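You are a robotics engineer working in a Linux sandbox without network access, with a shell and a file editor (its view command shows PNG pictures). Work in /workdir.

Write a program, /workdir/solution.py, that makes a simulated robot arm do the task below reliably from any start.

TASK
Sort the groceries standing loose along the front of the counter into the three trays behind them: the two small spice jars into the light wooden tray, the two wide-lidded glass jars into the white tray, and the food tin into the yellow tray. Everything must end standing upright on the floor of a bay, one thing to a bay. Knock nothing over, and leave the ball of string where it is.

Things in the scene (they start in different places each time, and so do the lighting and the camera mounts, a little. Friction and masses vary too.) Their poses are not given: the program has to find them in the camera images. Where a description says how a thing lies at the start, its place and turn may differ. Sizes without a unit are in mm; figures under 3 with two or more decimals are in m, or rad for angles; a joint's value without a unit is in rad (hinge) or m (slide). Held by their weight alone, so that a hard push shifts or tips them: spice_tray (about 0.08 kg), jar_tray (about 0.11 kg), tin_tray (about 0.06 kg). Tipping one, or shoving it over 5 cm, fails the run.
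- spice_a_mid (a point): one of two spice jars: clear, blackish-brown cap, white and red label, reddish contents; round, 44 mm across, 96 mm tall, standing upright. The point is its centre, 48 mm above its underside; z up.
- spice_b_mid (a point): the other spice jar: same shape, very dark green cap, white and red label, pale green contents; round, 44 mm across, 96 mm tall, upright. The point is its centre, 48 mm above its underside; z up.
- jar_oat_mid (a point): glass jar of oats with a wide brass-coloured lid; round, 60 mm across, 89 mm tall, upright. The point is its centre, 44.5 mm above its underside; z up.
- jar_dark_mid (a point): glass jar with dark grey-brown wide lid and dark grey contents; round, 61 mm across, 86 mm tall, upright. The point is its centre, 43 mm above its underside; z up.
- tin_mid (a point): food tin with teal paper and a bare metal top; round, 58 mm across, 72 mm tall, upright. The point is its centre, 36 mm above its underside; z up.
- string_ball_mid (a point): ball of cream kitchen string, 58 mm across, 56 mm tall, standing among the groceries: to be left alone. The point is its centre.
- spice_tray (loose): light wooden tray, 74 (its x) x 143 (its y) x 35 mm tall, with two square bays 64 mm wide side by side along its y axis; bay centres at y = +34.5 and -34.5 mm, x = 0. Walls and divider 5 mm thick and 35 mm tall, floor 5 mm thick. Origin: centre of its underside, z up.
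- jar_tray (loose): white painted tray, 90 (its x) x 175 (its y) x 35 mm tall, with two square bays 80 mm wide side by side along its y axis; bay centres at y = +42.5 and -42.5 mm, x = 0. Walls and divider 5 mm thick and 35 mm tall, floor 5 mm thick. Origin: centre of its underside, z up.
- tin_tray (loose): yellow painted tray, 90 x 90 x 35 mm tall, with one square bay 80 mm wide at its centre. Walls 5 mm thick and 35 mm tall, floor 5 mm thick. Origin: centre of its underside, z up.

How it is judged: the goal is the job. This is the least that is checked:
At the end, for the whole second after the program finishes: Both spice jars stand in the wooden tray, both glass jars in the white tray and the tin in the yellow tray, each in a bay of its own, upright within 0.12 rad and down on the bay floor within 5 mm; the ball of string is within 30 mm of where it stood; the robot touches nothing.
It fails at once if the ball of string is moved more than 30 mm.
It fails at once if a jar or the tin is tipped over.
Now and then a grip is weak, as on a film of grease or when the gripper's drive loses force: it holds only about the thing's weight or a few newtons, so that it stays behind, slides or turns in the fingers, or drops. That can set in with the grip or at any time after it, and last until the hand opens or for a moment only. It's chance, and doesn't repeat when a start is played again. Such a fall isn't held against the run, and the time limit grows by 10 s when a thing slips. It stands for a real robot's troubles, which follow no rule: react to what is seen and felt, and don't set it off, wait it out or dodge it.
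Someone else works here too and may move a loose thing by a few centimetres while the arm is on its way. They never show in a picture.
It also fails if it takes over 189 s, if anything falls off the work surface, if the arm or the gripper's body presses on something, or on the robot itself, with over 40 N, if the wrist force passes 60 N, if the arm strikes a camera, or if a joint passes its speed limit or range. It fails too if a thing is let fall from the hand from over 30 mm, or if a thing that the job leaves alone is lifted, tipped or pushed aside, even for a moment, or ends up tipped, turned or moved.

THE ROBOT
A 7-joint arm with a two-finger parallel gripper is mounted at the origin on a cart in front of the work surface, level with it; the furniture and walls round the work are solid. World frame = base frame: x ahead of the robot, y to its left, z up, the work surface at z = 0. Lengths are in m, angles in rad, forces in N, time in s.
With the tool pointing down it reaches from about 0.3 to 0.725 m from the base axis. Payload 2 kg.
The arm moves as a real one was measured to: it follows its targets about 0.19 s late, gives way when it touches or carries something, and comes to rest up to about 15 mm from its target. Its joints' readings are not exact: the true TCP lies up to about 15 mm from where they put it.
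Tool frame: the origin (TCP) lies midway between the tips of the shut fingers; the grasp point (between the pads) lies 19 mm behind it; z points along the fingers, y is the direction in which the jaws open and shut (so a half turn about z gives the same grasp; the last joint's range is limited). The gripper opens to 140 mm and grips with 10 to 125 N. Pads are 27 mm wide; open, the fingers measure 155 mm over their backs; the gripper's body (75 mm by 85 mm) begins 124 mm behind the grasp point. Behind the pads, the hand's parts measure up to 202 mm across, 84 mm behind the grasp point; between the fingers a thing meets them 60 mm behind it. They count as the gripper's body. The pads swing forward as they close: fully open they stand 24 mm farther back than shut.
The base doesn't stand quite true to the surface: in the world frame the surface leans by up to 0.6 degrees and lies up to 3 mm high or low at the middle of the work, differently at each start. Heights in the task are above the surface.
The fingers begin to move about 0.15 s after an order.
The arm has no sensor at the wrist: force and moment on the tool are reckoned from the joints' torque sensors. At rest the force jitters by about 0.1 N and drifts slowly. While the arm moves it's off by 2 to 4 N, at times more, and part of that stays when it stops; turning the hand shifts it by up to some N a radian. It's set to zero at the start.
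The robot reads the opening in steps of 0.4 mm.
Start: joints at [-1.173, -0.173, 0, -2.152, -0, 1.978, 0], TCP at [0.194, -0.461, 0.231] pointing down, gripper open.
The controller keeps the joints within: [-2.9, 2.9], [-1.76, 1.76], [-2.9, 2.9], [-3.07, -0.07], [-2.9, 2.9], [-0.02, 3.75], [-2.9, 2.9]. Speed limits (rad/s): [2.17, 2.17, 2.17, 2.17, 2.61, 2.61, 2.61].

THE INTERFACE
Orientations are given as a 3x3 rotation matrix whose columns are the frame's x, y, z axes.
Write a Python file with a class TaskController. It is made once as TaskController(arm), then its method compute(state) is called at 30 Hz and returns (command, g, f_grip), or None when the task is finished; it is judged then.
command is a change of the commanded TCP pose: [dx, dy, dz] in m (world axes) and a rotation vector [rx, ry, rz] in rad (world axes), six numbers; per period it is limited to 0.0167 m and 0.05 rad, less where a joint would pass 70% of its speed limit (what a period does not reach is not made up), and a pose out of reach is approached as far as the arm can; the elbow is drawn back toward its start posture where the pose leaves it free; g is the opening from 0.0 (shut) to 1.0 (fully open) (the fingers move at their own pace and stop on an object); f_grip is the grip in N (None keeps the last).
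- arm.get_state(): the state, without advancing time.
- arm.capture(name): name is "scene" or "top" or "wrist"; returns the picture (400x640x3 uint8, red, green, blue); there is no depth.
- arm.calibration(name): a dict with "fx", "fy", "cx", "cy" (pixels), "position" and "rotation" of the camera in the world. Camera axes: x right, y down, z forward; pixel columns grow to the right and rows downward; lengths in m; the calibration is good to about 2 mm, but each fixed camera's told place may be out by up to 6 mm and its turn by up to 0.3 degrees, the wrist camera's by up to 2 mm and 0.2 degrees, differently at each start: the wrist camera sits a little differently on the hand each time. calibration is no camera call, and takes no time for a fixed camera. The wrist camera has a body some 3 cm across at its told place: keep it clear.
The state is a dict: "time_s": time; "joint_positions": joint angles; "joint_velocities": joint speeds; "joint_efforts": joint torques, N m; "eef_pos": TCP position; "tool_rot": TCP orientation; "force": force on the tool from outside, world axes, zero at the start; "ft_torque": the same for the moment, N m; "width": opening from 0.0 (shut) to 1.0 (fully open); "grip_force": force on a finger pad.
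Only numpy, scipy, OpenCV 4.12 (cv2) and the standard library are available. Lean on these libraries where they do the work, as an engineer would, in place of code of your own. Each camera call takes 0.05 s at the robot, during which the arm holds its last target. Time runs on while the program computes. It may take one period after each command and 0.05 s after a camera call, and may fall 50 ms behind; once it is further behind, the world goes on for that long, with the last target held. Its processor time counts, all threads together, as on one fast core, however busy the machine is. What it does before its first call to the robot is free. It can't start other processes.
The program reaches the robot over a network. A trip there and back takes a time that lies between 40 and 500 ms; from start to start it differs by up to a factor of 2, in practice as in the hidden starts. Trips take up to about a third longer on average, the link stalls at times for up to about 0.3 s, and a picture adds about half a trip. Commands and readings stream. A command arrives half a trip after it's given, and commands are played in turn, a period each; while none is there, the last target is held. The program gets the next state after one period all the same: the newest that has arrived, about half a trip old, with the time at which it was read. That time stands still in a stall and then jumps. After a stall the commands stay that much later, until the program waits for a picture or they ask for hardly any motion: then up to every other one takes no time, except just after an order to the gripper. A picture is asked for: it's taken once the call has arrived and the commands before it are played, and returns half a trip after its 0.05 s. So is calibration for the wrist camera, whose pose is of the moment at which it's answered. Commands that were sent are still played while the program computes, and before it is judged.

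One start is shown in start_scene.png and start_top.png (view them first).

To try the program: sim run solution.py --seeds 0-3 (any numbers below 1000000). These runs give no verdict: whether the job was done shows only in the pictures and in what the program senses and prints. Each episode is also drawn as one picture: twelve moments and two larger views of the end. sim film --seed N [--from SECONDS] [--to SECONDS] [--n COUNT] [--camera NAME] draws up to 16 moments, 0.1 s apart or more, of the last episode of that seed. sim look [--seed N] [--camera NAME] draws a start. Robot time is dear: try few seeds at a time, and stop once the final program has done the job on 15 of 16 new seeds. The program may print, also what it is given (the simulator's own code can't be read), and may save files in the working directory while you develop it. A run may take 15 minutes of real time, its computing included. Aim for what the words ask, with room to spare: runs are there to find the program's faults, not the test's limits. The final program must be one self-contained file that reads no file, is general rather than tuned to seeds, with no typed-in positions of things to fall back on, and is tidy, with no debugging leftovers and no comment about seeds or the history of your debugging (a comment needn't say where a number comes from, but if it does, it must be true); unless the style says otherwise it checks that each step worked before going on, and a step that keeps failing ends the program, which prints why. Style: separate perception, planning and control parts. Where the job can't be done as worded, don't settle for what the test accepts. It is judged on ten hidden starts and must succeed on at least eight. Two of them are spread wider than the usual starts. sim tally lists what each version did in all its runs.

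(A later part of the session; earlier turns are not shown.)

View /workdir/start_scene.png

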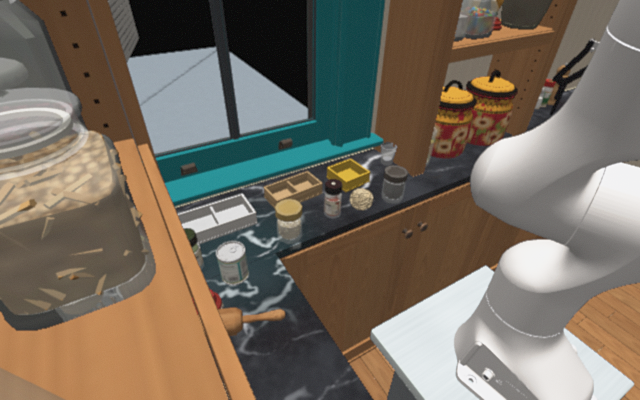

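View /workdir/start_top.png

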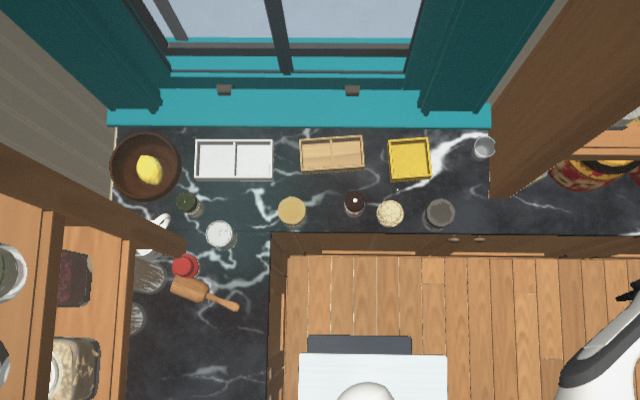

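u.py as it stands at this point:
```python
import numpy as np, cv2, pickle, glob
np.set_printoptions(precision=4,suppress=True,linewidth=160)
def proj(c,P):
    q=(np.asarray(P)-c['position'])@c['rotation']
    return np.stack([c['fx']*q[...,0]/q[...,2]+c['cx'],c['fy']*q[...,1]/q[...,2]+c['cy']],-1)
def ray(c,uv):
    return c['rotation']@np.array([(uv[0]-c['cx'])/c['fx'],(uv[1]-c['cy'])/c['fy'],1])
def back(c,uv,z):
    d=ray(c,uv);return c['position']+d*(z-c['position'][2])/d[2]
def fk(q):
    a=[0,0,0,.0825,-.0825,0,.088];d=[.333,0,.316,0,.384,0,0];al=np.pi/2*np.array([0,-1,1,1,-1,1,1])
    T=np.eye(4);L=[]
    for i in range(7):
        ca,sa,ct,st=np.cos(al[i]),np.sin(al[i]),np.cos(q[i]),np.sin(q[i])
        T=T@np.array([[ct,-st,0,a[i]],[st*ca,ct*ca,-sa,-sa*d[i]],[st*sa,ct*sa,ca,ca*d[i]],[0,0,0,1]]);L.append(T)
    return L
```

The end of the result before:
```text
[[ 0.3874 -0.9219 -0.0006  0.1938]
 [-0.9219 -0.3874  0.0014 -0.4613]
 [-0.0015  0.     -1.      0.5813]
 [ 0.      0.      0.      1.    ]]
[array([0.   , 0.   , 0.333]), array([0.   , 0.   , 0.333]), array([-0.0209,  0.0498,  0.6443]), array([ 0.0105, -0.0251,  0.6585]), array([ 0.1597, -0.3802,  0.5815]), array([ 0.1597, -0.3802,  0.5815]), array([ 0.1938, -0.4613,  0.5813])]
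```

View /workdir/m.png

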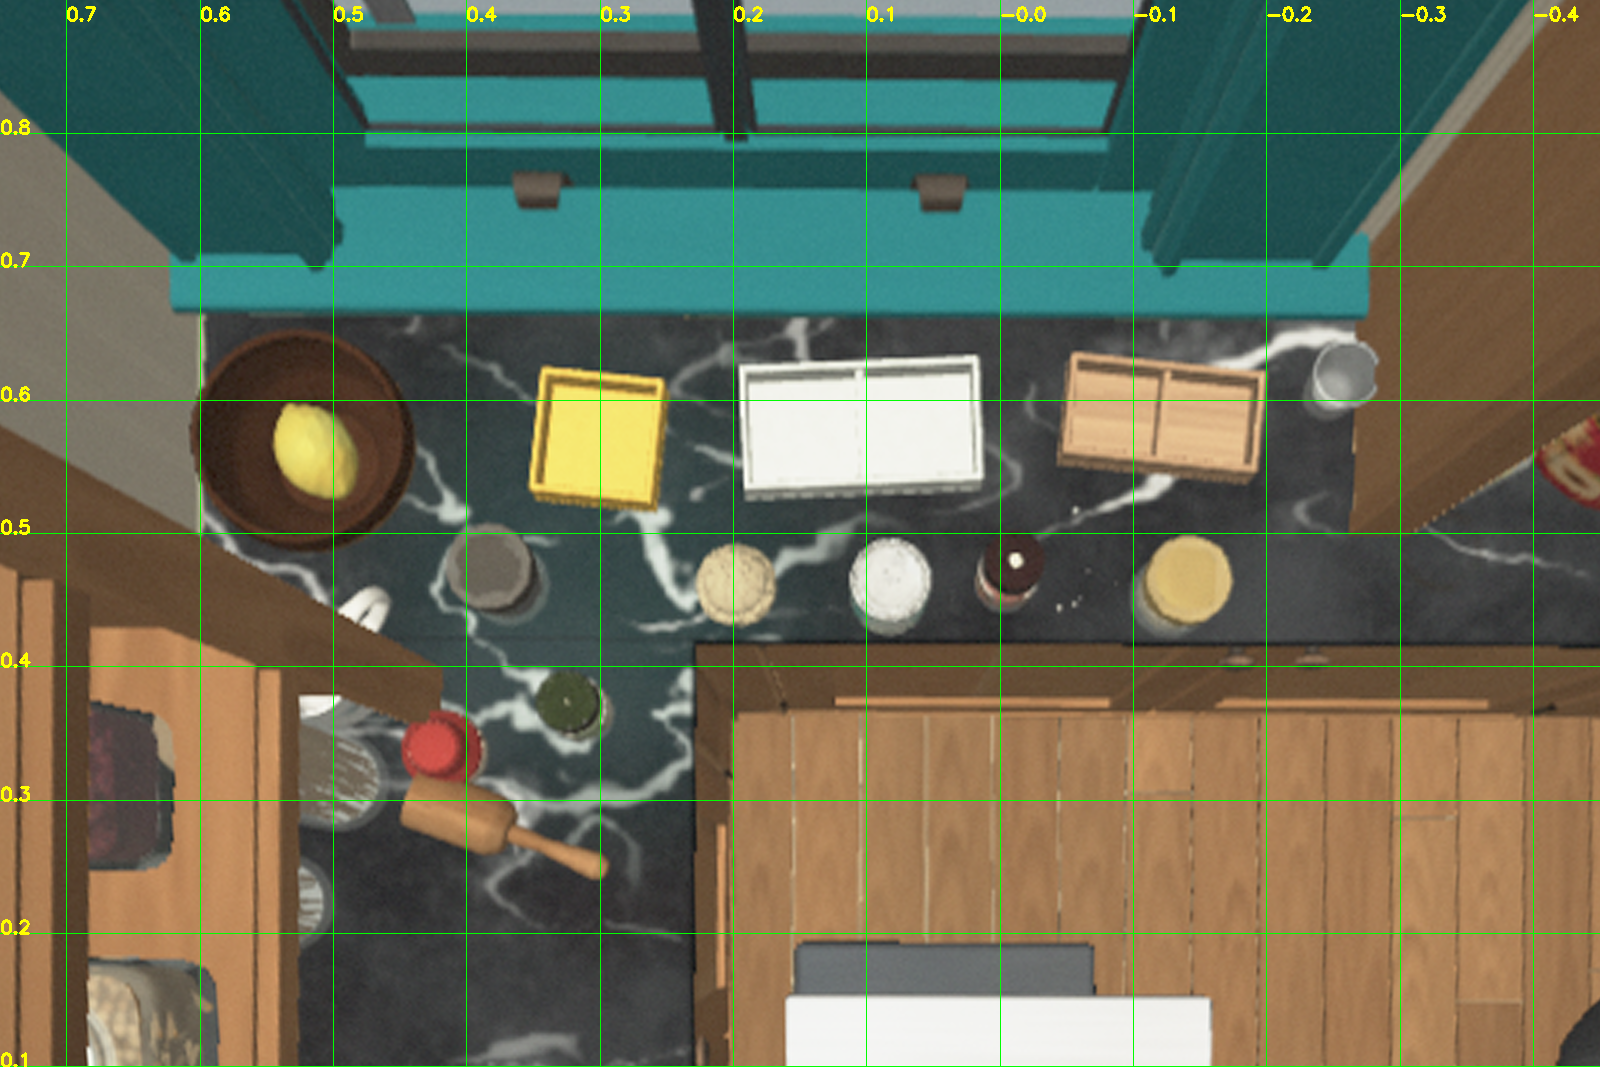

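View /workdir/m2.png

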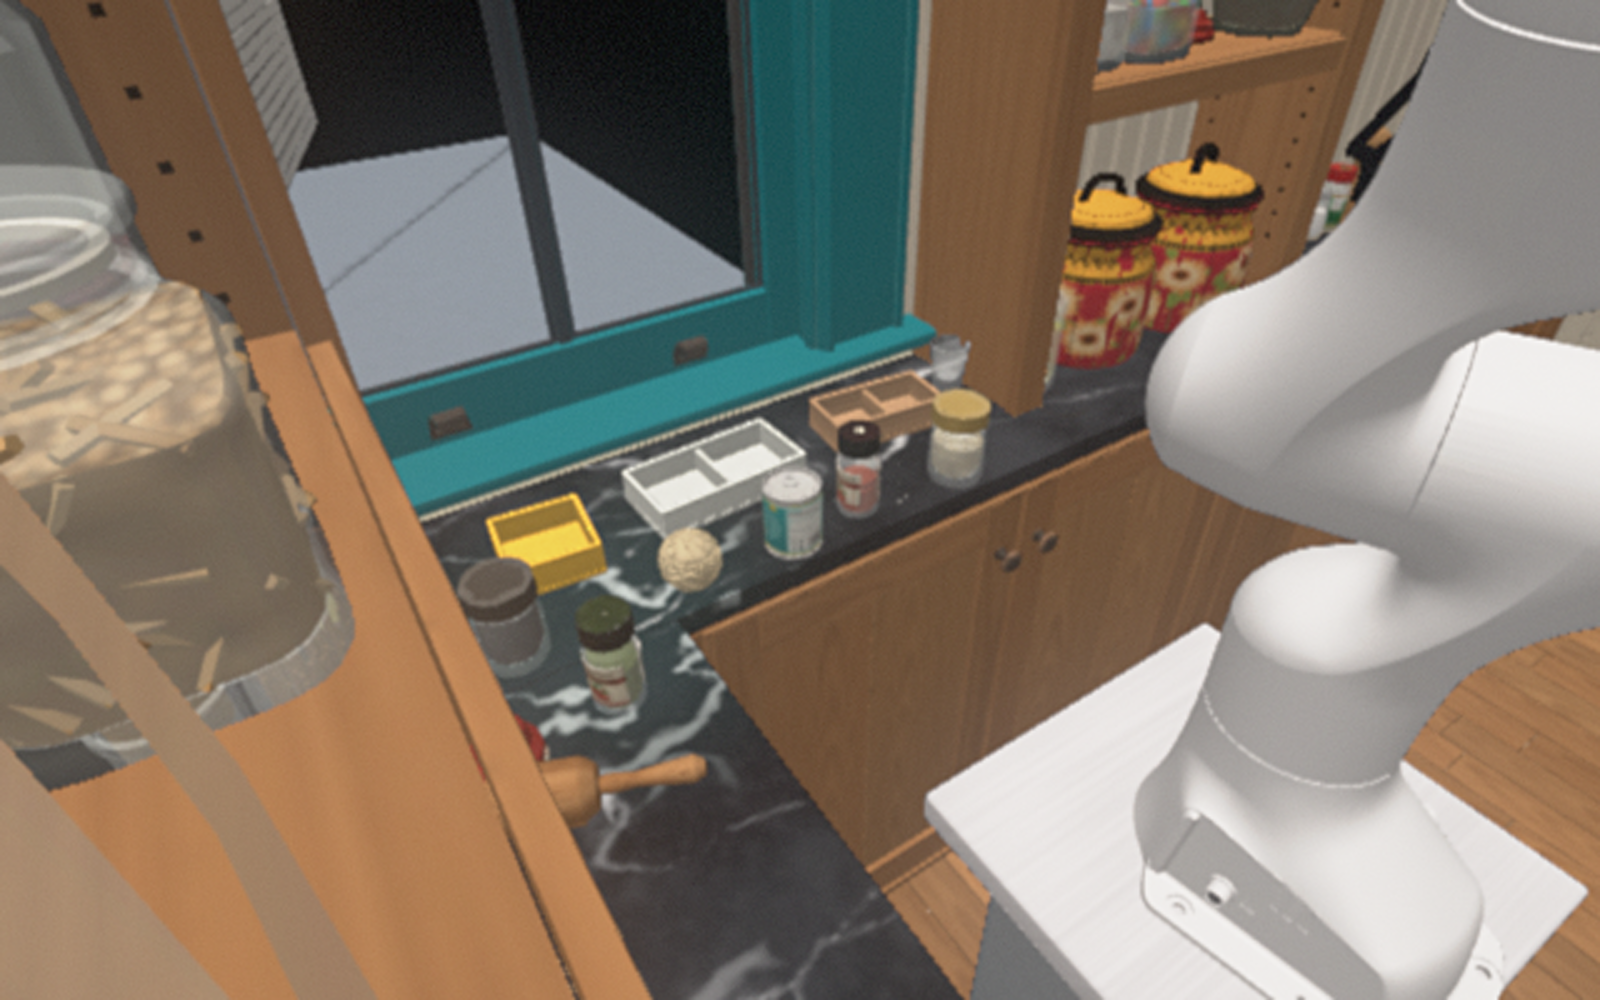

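```bash
cd /workdir; cat > probe2.py <<'E'
import numpy as np, cv2, pickle, time
from scipy.spatial.transform import Rotation as Ro
np.set_printoptions(precision=4,suppress=True,linewidth=150)
def Rt(yaw,tilt=0):
    return Ro.from_euler('z',yaw).as_matrix()@Ro.from_euler('y',-tilt).as_matrix()@np.diag([1,-1,-1.])
class TaskController:
    def __init__(s,arm):
        s.arm=arm; s.st=arm.get_state(); s.p=s.st['eef_pos'].copy(); s.R=s.st['tool_rot'].copy(); s.g=1.
        s.log=[];s.pics=[]; s.gen=s.run()
    def move(s,p,R,v=.25):
        p0=s.p.copy();R0=s.R.copy();rv=Ro.from_matrix(R@R0.T).as_rotvec();p=np.array(p)
        n=int(30*max(.4,1.57*np.linalg.norm(p-p0)/v,1.57*np.linalg.norm(rv)/1.2))
        for i in range(1,n+1):
            a=.5-.5*np.cos(np.pi*i/n);pn=p0+a*(p-p0);Rn=Ro.from_rotvec(a*rv).as_matrix()@R0
            c=np.r_[pn-s.p,Ro.from_matrix(Rn@s.R.T).as_rotvec()];s.p,s.R=pn,Rn
            yield c
    def wait(s,t):
        for i in range(int(t*30)): yield np.zeros(6)
    def pic(s,names=('wrist',)):
        for n in names:
            im=s.arm.capture(n);c=s.arm.calibration(n);st=s.arm.get_state();s.pics.append((n,im,c,st))
            if n=='wrist':
                R=st['tool_rot'];print(round(st['time_s'],2),'err',(st['eef_pos']-s.p)*1e3,Ro.from_matrix(R@s.R.T).as_rotvec(),'cam',R.T@(c['position']-st['eef_pos']),Ro.from_matrix(R.T@c['rotation']).as_rotvec(),'F',st['force'])
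    def run(s):
        s.pic(('top','scene','wrist'))
        yield from s.move([.38,-.15,.23],Rt(-.4))
        for p,y,t,g in [([.46,-.1,.2],0,0,1),([.46,.1,.15],0,0,.7),([.46,.1,.15],1.57,0,.7),([.46,.28,.15],1.57,.2,.55),([.58,.28,.15],1.57,.2,.43),([.58,.1,.15],1.57,.2,.31),([.58,.1,.15],0,.2,0),([.56,-.1,.15],-1.57,.2,.55),([.46,-.1,.15],-1.57,.2,.55)]:
            s.g=g
            yield from s.move(p,Rt(y,t)); yield from s.wait(1.); s.pic(('wrist','top','scene'))
        for d in ([.002,0,0],[.002,0,0],[-.004,0,0],[0,.003,0],[0,-.003,0],[0,0,-.02]):
            yield from s.move(s.p+d,s.R); yield from s.wait(.7); print(d,(s.st['eef_pos']-s.p)*1e3)
        pickle.dump((s.log,s.pics),open('/workdir/d/p2.pkl','wb'))
    def compute(s,state):
        s.st=state; s.log.append((state,s.p.copy(),s.R.copy(),s.g))
        c=next(s.gen,None)
        return None if c is None else (c,s.g,40.)
E
sim run probe2.py --seeds 0
python3 -c "
from u import *
log,P=pickle.load(open('d/p2.pkl','rb'))
W=[p[1][...,::-1] for p in P if p[0]=='wrist'][1:]
cv2.imwrite('m.png',np.vstack([np.hstack(W[k:k+3]) for k in (0,3,6)]))
W=[p[1][...,::-1] for p in P if p[0]=='top'][1:]
cv2.imwrite('m2.png',np.vstack([np.hstack(W[k:k+3]) for k in (0,3,6)]))
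"
```

View /workdir/m.png

View /workdir/m2.png

```text
seed 0: ran (37.32 s)
  peaks (forces smoothed over 0.04 s; joint_speed as a share of its limit): {'wrist_N': 1.57, 'joint_speed': 0.56}
  printed:
    0.58 err [ 0.0001 -0.0032  0.0016] [-0. -0. -0.] cam [-0.0845 -0.0209 -0.2237] [-0.198   0.1971 -1.5611] F [-0.0819 -0.0762 -0.1831]
    4.72 err [-5.1677  3.9065 -1.978 ] [ 0.0112  0.0037 -0.0127] cam [-0.0845 -0.0209 -0.2237] [-0.198   0.1971 -1.561 ] F [-8.3273 -2.0043 -1.5151]
    7.62 err [-5.3563 -0.1954  0.843 ] [0.0071 0.0139 0.0088] cam [-0.0845 -0.0209 -0.2237] [-0.198   0.1971 -1.5611] F [-7.4527 -1.7369 -1.2442]
    11.3 err [-5.8056  1.6226  0.6712] [ 0.0088  0.0151 -0.0212] cam [-0.0845 -0.0209 -0.2237] [-0.198   0.1971 -1.5611] F [ -5.5708 -12.6657   0.055 ]
    14.03 err [-5.8706 -8.5288 -2.1986] [-0.0147  0.005   0.0179] cam [-0.0845 -0.0209 -0.2237] [-0.198   0.1971 -1.5611] F [ -5.7669 -12.7008  -1.1782]
    16.49 err [-1.4998  0.1818 -2.5432] [ 0.0073 -0.0044 -0.0193] cam [-0.0845 -0.0209 -0.2237] [-0.198   0.1971 -1.561 ] F [ -6.1997 -12.0341  -3.1568]
    19.23 err [ 7.5298 -2.882  -5.5066] [-0.0142 -0.0004 -0.0104] cam [-0.0845 -0.0209 -0.2237] [-0.198   0.1971 -1.5611] F [ -4.8658 -12.5652  -1.8453]
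    22.88 err [ 0.8073  0.0598 -4.4787] [0.0077 0.0192 0.0078] cam [-0.0845 -0.0209 -0.2237] [-0.198   0.1971 -1.5611] F [-6.6574 -1.1807 -2.346 ]
    26.56 err [-2.65    3.2624 -3.3203] [ 0.0127 -0.0054  0.0129] cam [-0.0845 -0.0209 -0.2237] [-0.198   0.1971 -1.5611] F [ 1.6502 -0.5593 -0.367 ]
    28.96 err [-1.9499  2.1048 -1.909 ] [0.0106 0.0238 0.0047] cam [-0.0845 -0.0209 -0.2237] [-0.1979  0.1971 -1.5611] F [ 1.6805 -0.2617 -1.7482]
    [0.002, 0, 0] [-3.249   1.4326 -1.5053]
    [0.002, 0, 0] [-4.5717  0.9131 -1.153 ]
    [-0.004, 0, 0] [-1.4601  0.0562 -1.702 ]
    [0, 0.003, 0] [-1.09   -0.7974 -1.6981]
    [0, -0.003, 0] [-1.6906 -0.5924 -1.6795]
    [0, 0, -0.02] [-4.3115  1.295   0.0012]
seed 0 drawn, picture: /workdir/pics/film_2_0.png
1 run
```

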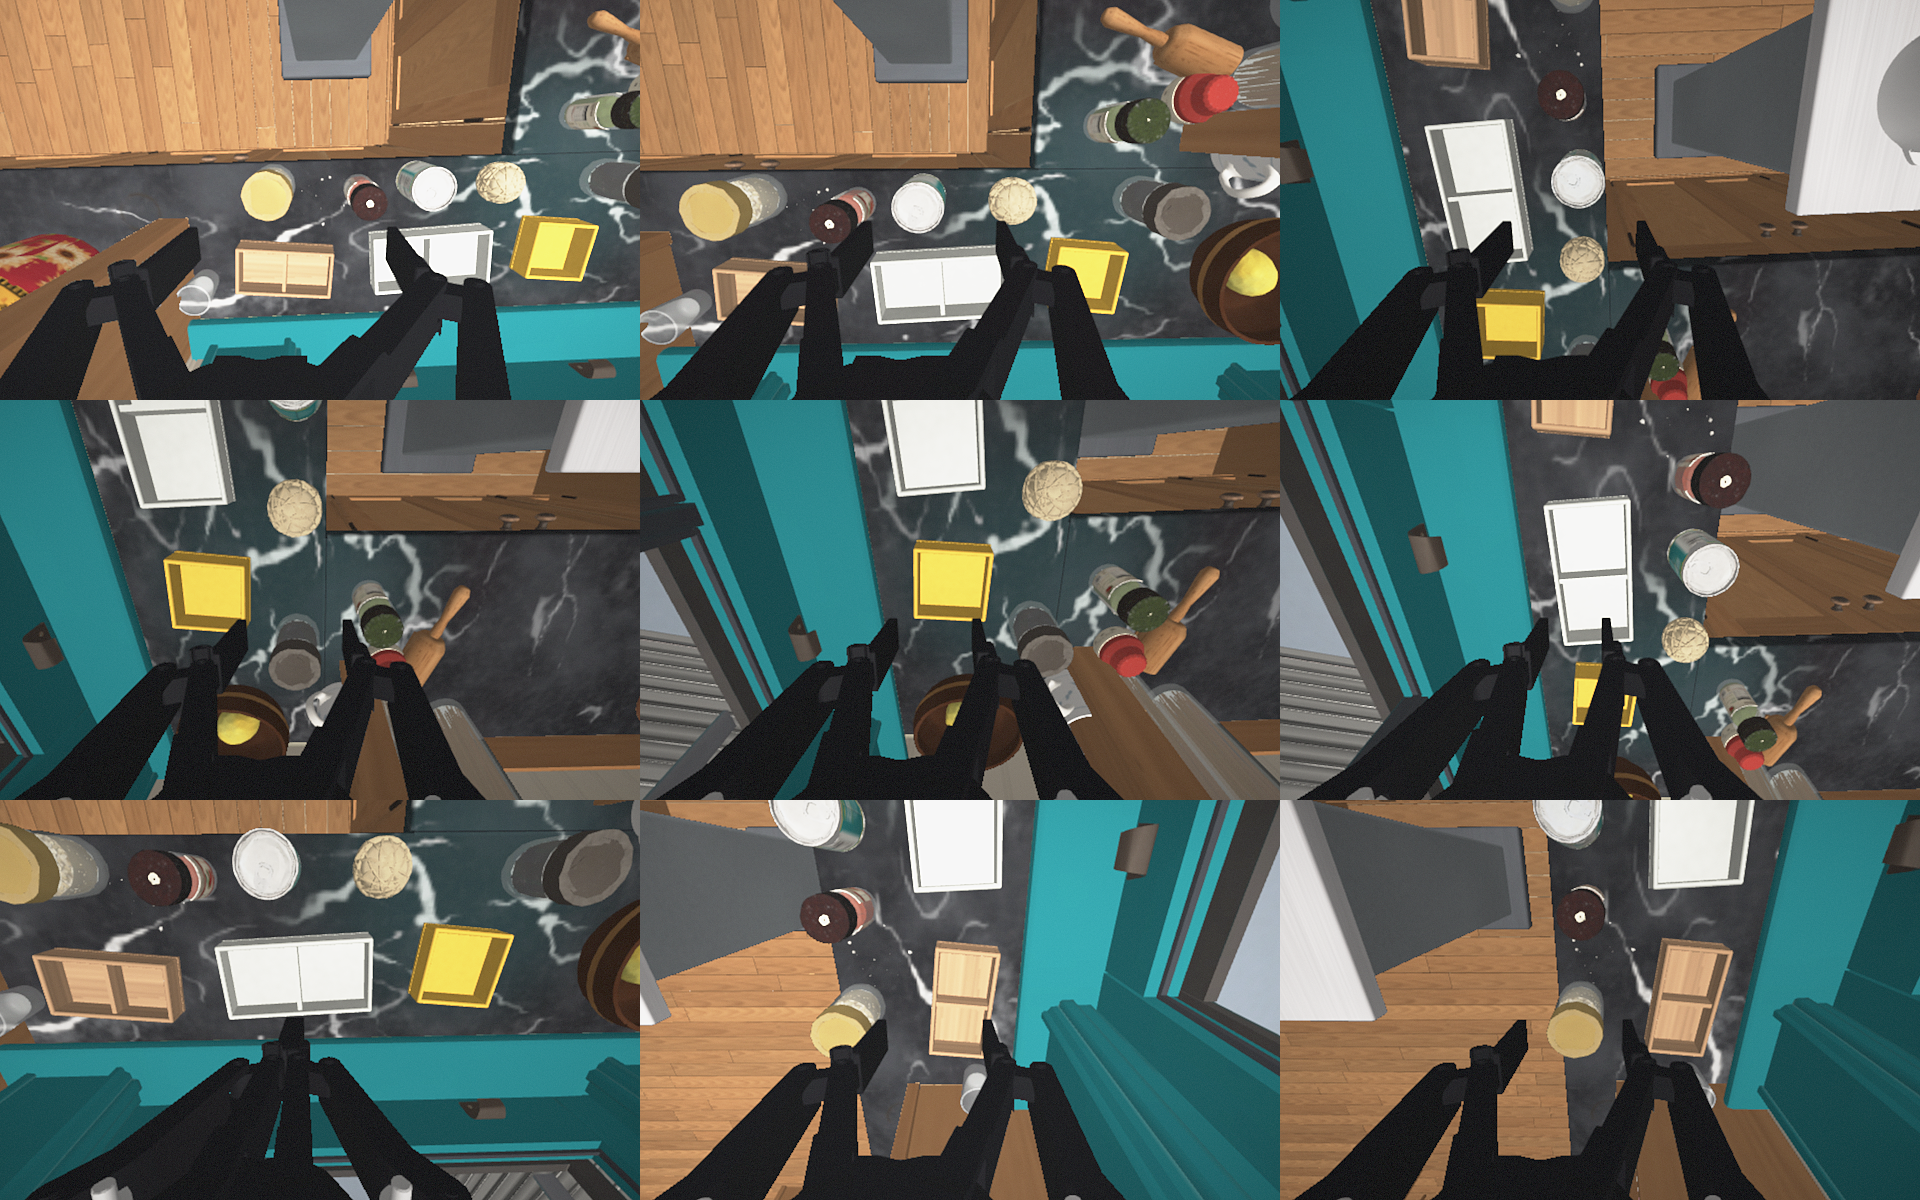

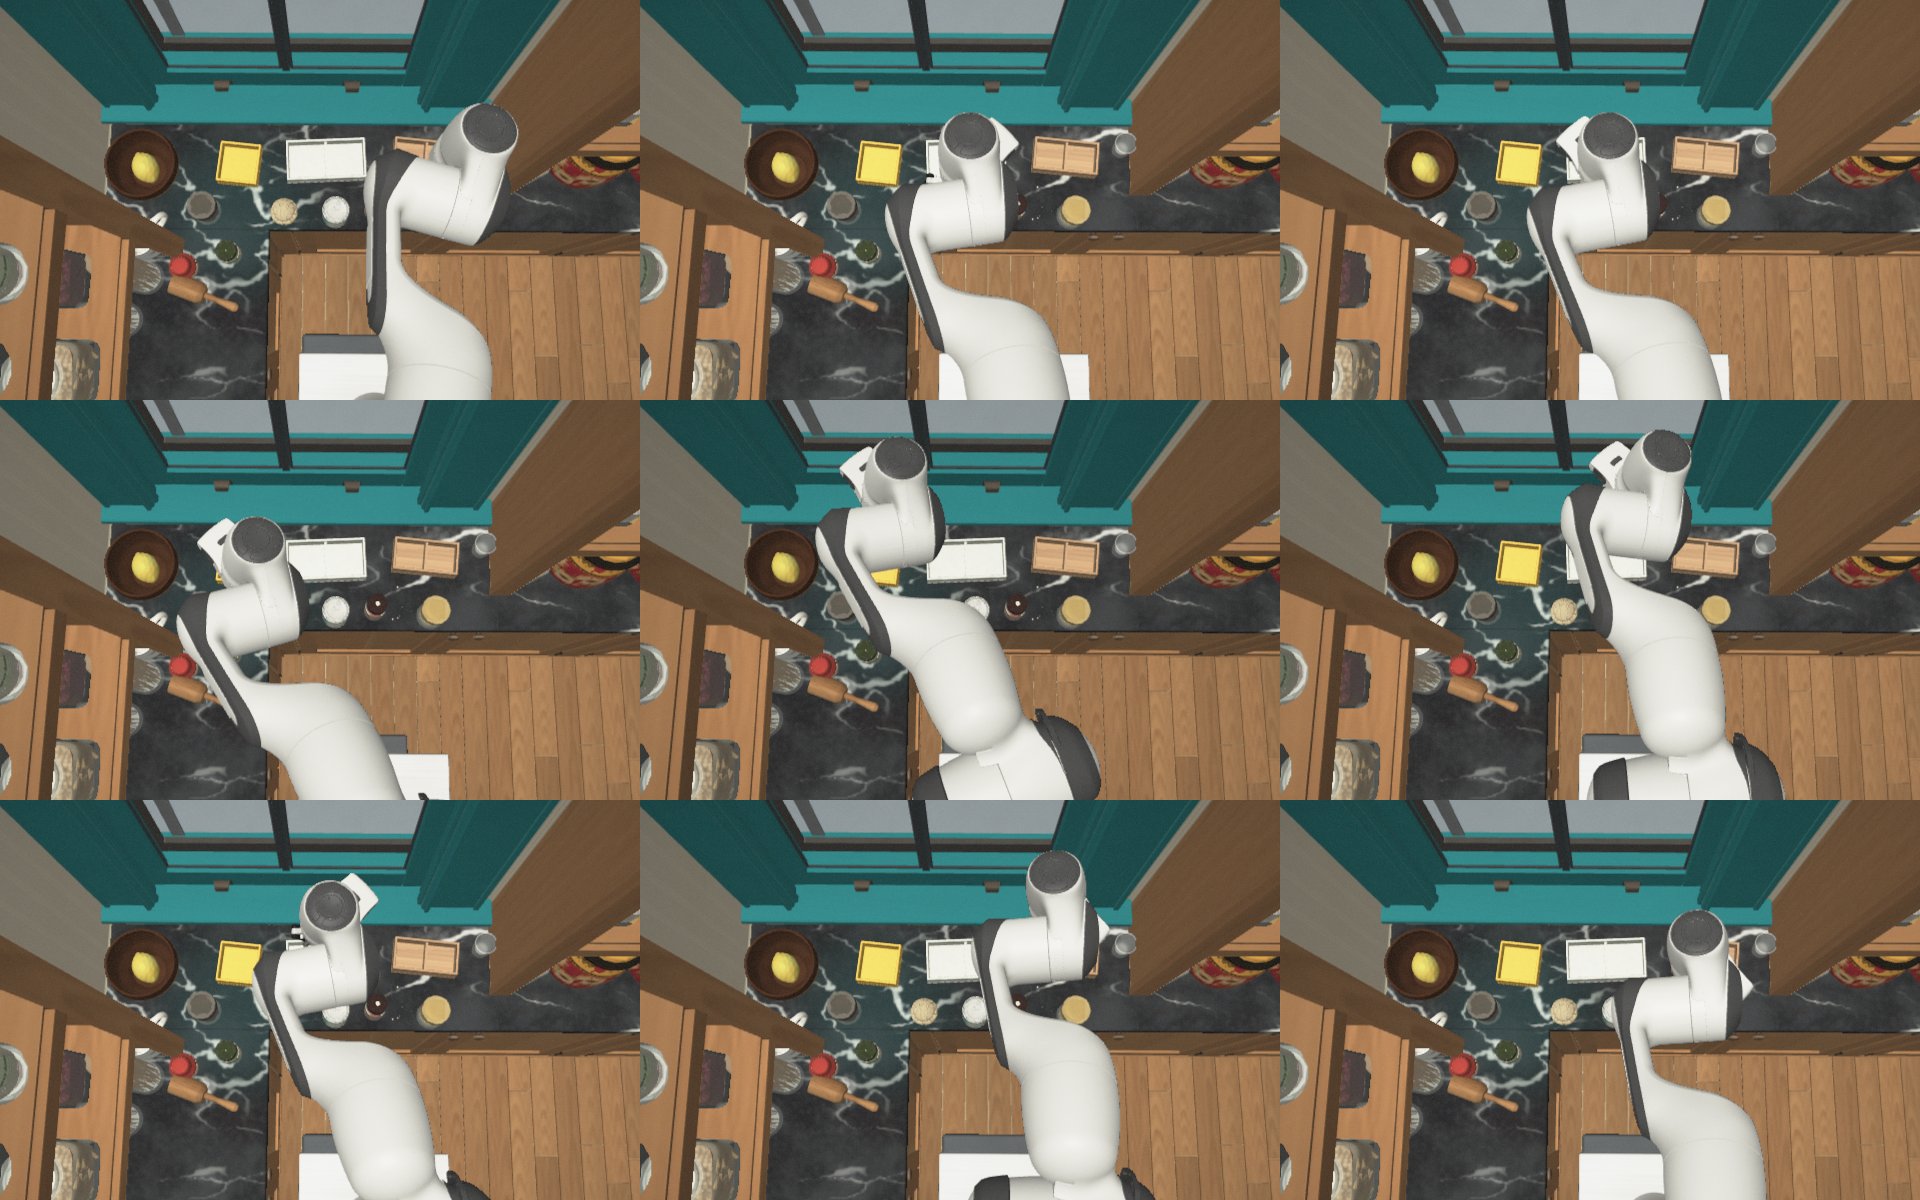

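```bash
cd /workdir; cat >> u.py <<'E'
def plot(series,fn,W=1800,H=200):
    out=[]
    for name,t,Y in series:
        Y=np.asarray(Y,float).reshape(len(t),-1);t=np.asarray(t);im=np.full((H,W,3),255,np.uint8);lo,hi=Y.min(),Y.max()+1e-9
        X=(t-t[0])/(t[-1]-t[0])*(W-1)
        for s in np.arange(np.ceil(t[0]),t[-1]):
            x=int((s-t[0])/(t[-1]-t[0])*(W-1));cv2.line(im,(x,0),(x,H),(225,225,225));cv2.putText(im,'%d'%s,(x,H-2),0,.35,(0,0,0))
        y0=int((hi)/(hi-lo)*(H-1));cv2.line(im,(0,y0),(W,y0),(180,180,180))
        for k in range(Y.shape[1]):
            cv2.polylines(im,[np.c_[X,(hi-Y[:,k])/(hi-lo)*(H-1)].astype('i4')],False,[(0,0,255),(0,160,0),(255,0,0),(0,0,0),(200,0,200),(0,180,180),(180,180,0)][k%7])
        cv2.putText(im,'%s %.4f..%.4f'%(name,lo,hi),(5,15),0,.55,(0,0,0));im[-1]=0;out.append(im)
    cv2.imwrite(fn,np.vstack(out))
E
python3 -c "
from u import *
log,P=pickle.load(open('d/p2.pkl','rb'))
t=[l[0]['time_s'] for l in log];g=lambda k:np.array([l[0][k] for l in log]);p=np.array([l[1] for l in log])
e=g('eef_pos')[8:]-p[:-8]
plot([('p',t,g('eef_pos')),('err',t[8:],e.clip(-.015,.015)),('F',t,g('force')),('Fz',t,g('force')[:,2]),('q',t,g('joint_positions')),('w',t,np.c_[g('width'),[l[3] for l in log]]),('gf',t,g('grip_force'))],'m.png')
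for n,im,c,st in P:
  if n=='wrist': print(st['joint_positions'],st['width'])
print(fk(P[5][3]['joint_positions'])[4])
"
```

View /workdir/m.png

View /workdir/pics/film_2_0.png

```text
[-1.173  -0.1719 -0.     -2.1516  0.      1.9783  0.    ] 0.9991142857142856
[-0.4129 -0.2539  0.1869 -2.3157  0.0644  2.0591 -0.2497] 0.9991142857142856
[-0.0309 -0.1953  0.2349 -2.3808  0.0668  2.1774  0.1521] 0.6999142857142856
[ 0.1895 -0.1893  0.0226 -2.3808  0.0197  2.1787 -1.3485] 0.6999142857142856
[ 0.3787 -0.0754  0.0711 -2.2935  0.232   2.2787 -1.2835] 0.5503142857142856
[ 0.3533  0.2416  0.0142 -1.8896  0.232   2.2015 -1.3148] 0.4300999999999999
[ 0.1203  0.1662 -0.0492 -1.9837  0.232   2.1532 -1.6154] 0.30988571428571426
[ 0.1705  0.0154  0.0101 -2.2222 -0.0355  2.4169  0.198 ] 0.0
[ 0.0103  0.0732 -0.089  -2.1032 -0.2207  2.1873  1.6062] 0.5503142857142856
[-0.0474 -0.1864 -0.0454 -2.3976 -0.2457  2.192   1.6163] 0.5503142857142856
[[-0.4562  0.2589  0.8514  0.3711]
 [ 0.1315  0.9659 -0.2232 -0.0772]
 [-0.8801  0.0101 -0.4747  0.5495]
 [ 0.      0.      0.      1.    ]]
```

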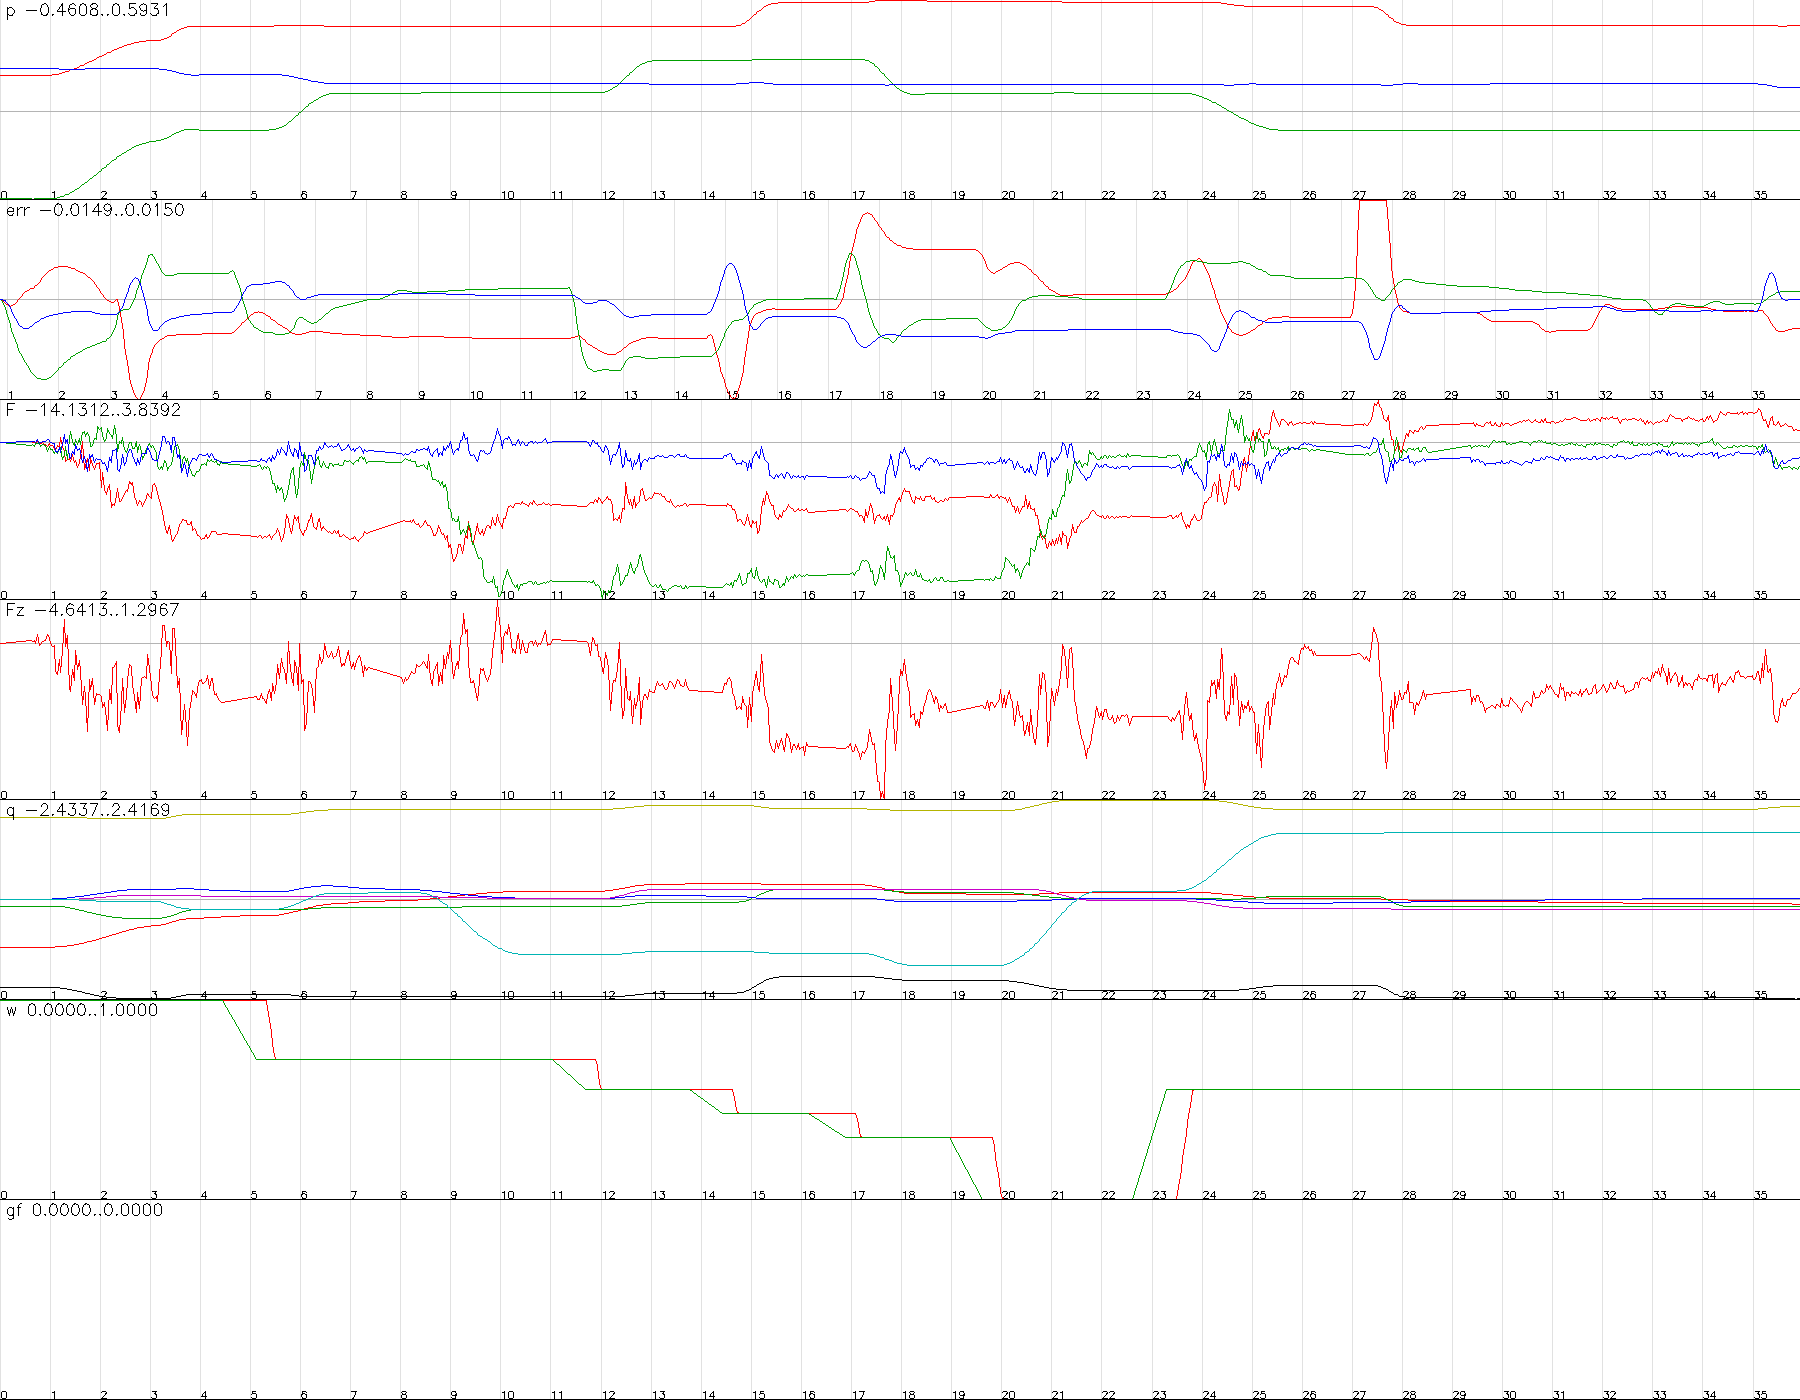

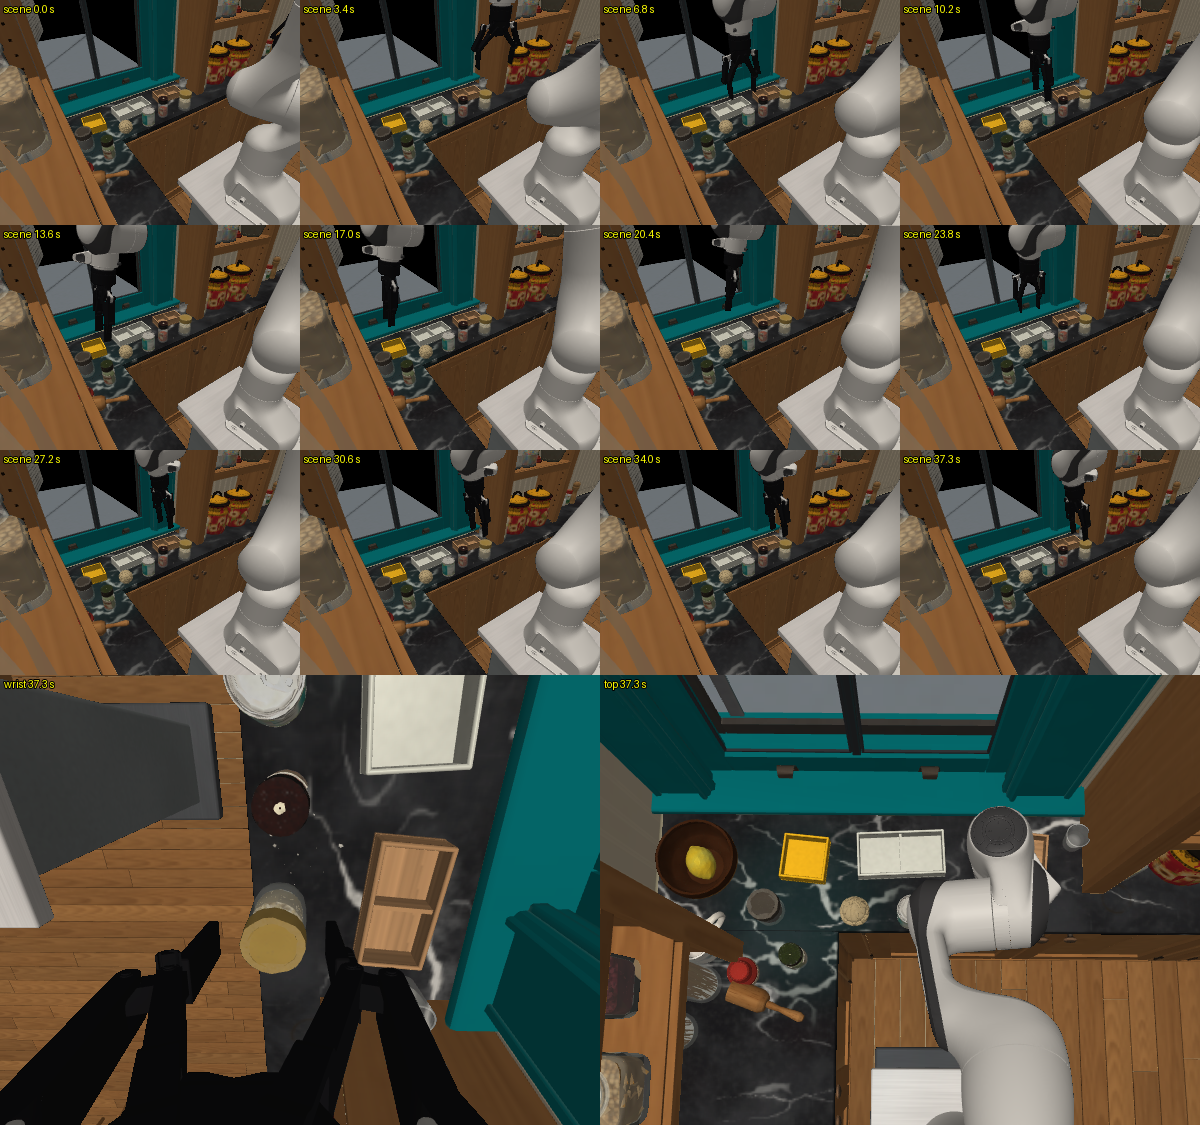

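```bash
cd /workdir; python3 -c "
from u import *
log,P=pickle.load(open('d/p2.pkl','rb'))
W=[p for p in P if p[0]=='wrist'][1:]
T=P[0]
O=[(.448,-.131,.089),(.461,.0,.096),(.452,.084,.072),(.456,.366,.086),(.362,.309,.096),(.452,.195,.04)]
rows=[]
for p in [T,W[0],W[1],W[3],W[5],W[6],W[8]]:
  r=[]
  for o in O:
    X,Y=np.meshgrid(np.arange(.06,-.06,-.0005)[:240]+o[0],np.arange(.06,-.06,-.0005)[:240]+o[1],indexing='ij')
    uv=proj(p[2],np.stack([X,Y,0*X+o[2]],-1)).astype('f4')
    r.append(cv2.remap(p[1],uv[...,0],uv[...,1],cv2.INTER_CUBIC)[...,::-1])
  rows.append(np.hstack(r))
cv2.imwrite('m.png',np.vstack(rows))
"
cat > fit.py <<'E'
from u import *
from scipy.spatial.transform import Rotation as Ro
log,P=pickle.load(open('d/p2.pkl','rb'))
g=lambda k:np.array([l[0][k] for l in log]);p=np.array([l[1] for l in log]);R=np.array([l[2] for l in log])
q=g('joint_positions');qd=g('joint_velocities');x=g('eef_pos');Rm=g('tool_rot')
def jac(q):
    L=fk(q);e=L[-1][:3,3]+.351*L[-1][:3,2]
    return np.array([np.r_[np.cross(l[:3,2],e-l[:3,3]),l[:3,2]] for l in L]).T
Js=[jac(a) for a in q]
h=np.zeros(7);H=[];qa=q[0].copy()
for a in q:
    h=np.clip(h+(a-qa)/.001,-1,1);qa=a;H.append(h)
for lag in range(2,11):
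    A=[];b=[]
    for i in range(lag,len(q)):
        e=np.r_[x[i]-p[i-lag],Ro.from_matrix(Rm[i]@R[i-lag].T).as_rotvec()];w=np.array([1,1,1,.3,.3,.3])
        A.append(np.c_[Js[i]*H[i],Js[i]*qd[i]]*w[:,None]);b.append(e*w)
    A=np.vstack(A);b=np.hstack(b);s=np.linalg.lstsq(A,b,rcond=None)[0]
    print(lag,s,(b-A@s).reshape(-1,6).std(0)*1e3,b.reshape(-1,6).std(0)*1e3)
E
python3 fit.py; for s in $(seq 6 35); do sim look --seed $s --camera top >/dev/null; done; ls pics
```

View /workdir/m.png

```text
2 [-0.0016 -0.0017  0.     -0.0015 -0.0071 -0.0127 -0.0126 -0.1951 -0.2686 -0.2046 -0.2512 -0.2548 -0.2097 -0.2276] [8.0921 5.4525 3.2498 2.1903 2.3668 4.599 ] [14.1341 18.8247  4.1079  4.0106  3.0642 29.8821]
3 [-0.0013 -0.0017 -0.0004 -0.0015 -0.0076 -0.0125 -0.0132 -0.1681 -0.2503 -0.17   -0.2331 -0.2182 -0.1867 -0.1946] [7.1615 4.3549 3.0217 2.0504 2.2527 3.3907] [12.9185 16.2765  3.801   3.7619  3.0613 25.8831]
4 [-0.0011 -0.0016 -0.0007 -0.0014 -0.008  -0.0123 -0.0137 -0.1396 -0.23   -0.135  -0.2129 -0.1811 -0.1618 -0.1611] [6.3245 3.4577 2.8219 1.9402 2.1459 2.5468] [11.7137 13.7222  3.4983  3.5274  3.0582 21.879 ]
5 [-0.0009 -0.0016 -0.001  -0.0014 -0.0084 -0.0122 -0.0142 -0.1096 -0.2077 -0.1    -0.1906 -0.1439 -0.1351 -0.1271] [5.6063 2.7811 2.6543 1.8556 2.0468 2.1567] [10.5379 11.1777  3.2051  3.3121  3.0549 17.8851]
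6 [-0.0009 -0.0015 -0.0013 -0.0014 -0.0087 -0.0121 -0.0147 -0.0784 -0.1833 -0.0653 -0.1661 -0.1066 -0.1067 -0.0929] [5.0286 2.3298 2.5197 1.7916 1.9563 2.161 ] [ 9.4187  8.674   2.9292  3.1217  3.0516 13.9313]
7 [-0.0009 -0.0015 -0.0015 -0.0014 -0.0089 -0.0121 -0.0151 -0.0462 -0.1569 -0.0312 -0.1397 -0.0694 -0.0767 -0.0584] [4.6026 2.0749 2.4168 1.7428 1.8761 2.3315] [ 8.3963  6.2855  2.6809  2.9626  3.048  10.0893]
8 [-0.0009 -0.0014 -0.0016 -0.0014 -0.0091 -0.0121 -0.0154 -0.0133 -0.1287  0.002  -0.1114 -0.0327 -0.0453 -0.0239] [4.3227 1.9571 2.34   1.7042 1.8076 2.4764] [7.5286 4.2417 2.4734 2.8411 3.0444 6.5873]
9 [-0.0009 -0.0014 -0.0016 -0.0015 -0.0093 -0.0122 -0.0157  0.0199 -0.0991  0.034  -0.0815  0.0035 -0.0128  0.0105] [4.1652 1.9232 2.2833 1.6725 1.7532 2.5075] [6.8917 3.2945 2.3217 2.7634 3.0407 4.3753]
10 [-0.0008 -0.0014 -0.0015 -0.0015 -0.0094 -0.0123 -0.0158  0.0531 -0.0683  0.0646 -0.0504  0.0388  0.0204  0.0447] [4.0967 1.9639 2.2408 1.6464 1.7149 2.4087] [6.5676 4.262  2.2402 2.7334 3.0368 5.4024]
film_2_0.png
look_1.png
look_10.png
look_11.png
look_12.png
look_13.png
look_14.png
look_15.png
look_16.png
look_17.png
look_18.png
look_19.png
look_2.png
look_20.png
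look_21.png
look_22.png
look_23.png
look_24.png
look_25.png
look_26.png
look_27.png
look_28.png
look_29.png
look_3.png
look_30.png
look_31.png
look_32.png
look_33.png
look_34.png
look_35.png
look_36.png
look_37.png
look_38.png
look_4.png
look_5.png
look_6.png
look_7.png
look_8.png
look_9.png
```

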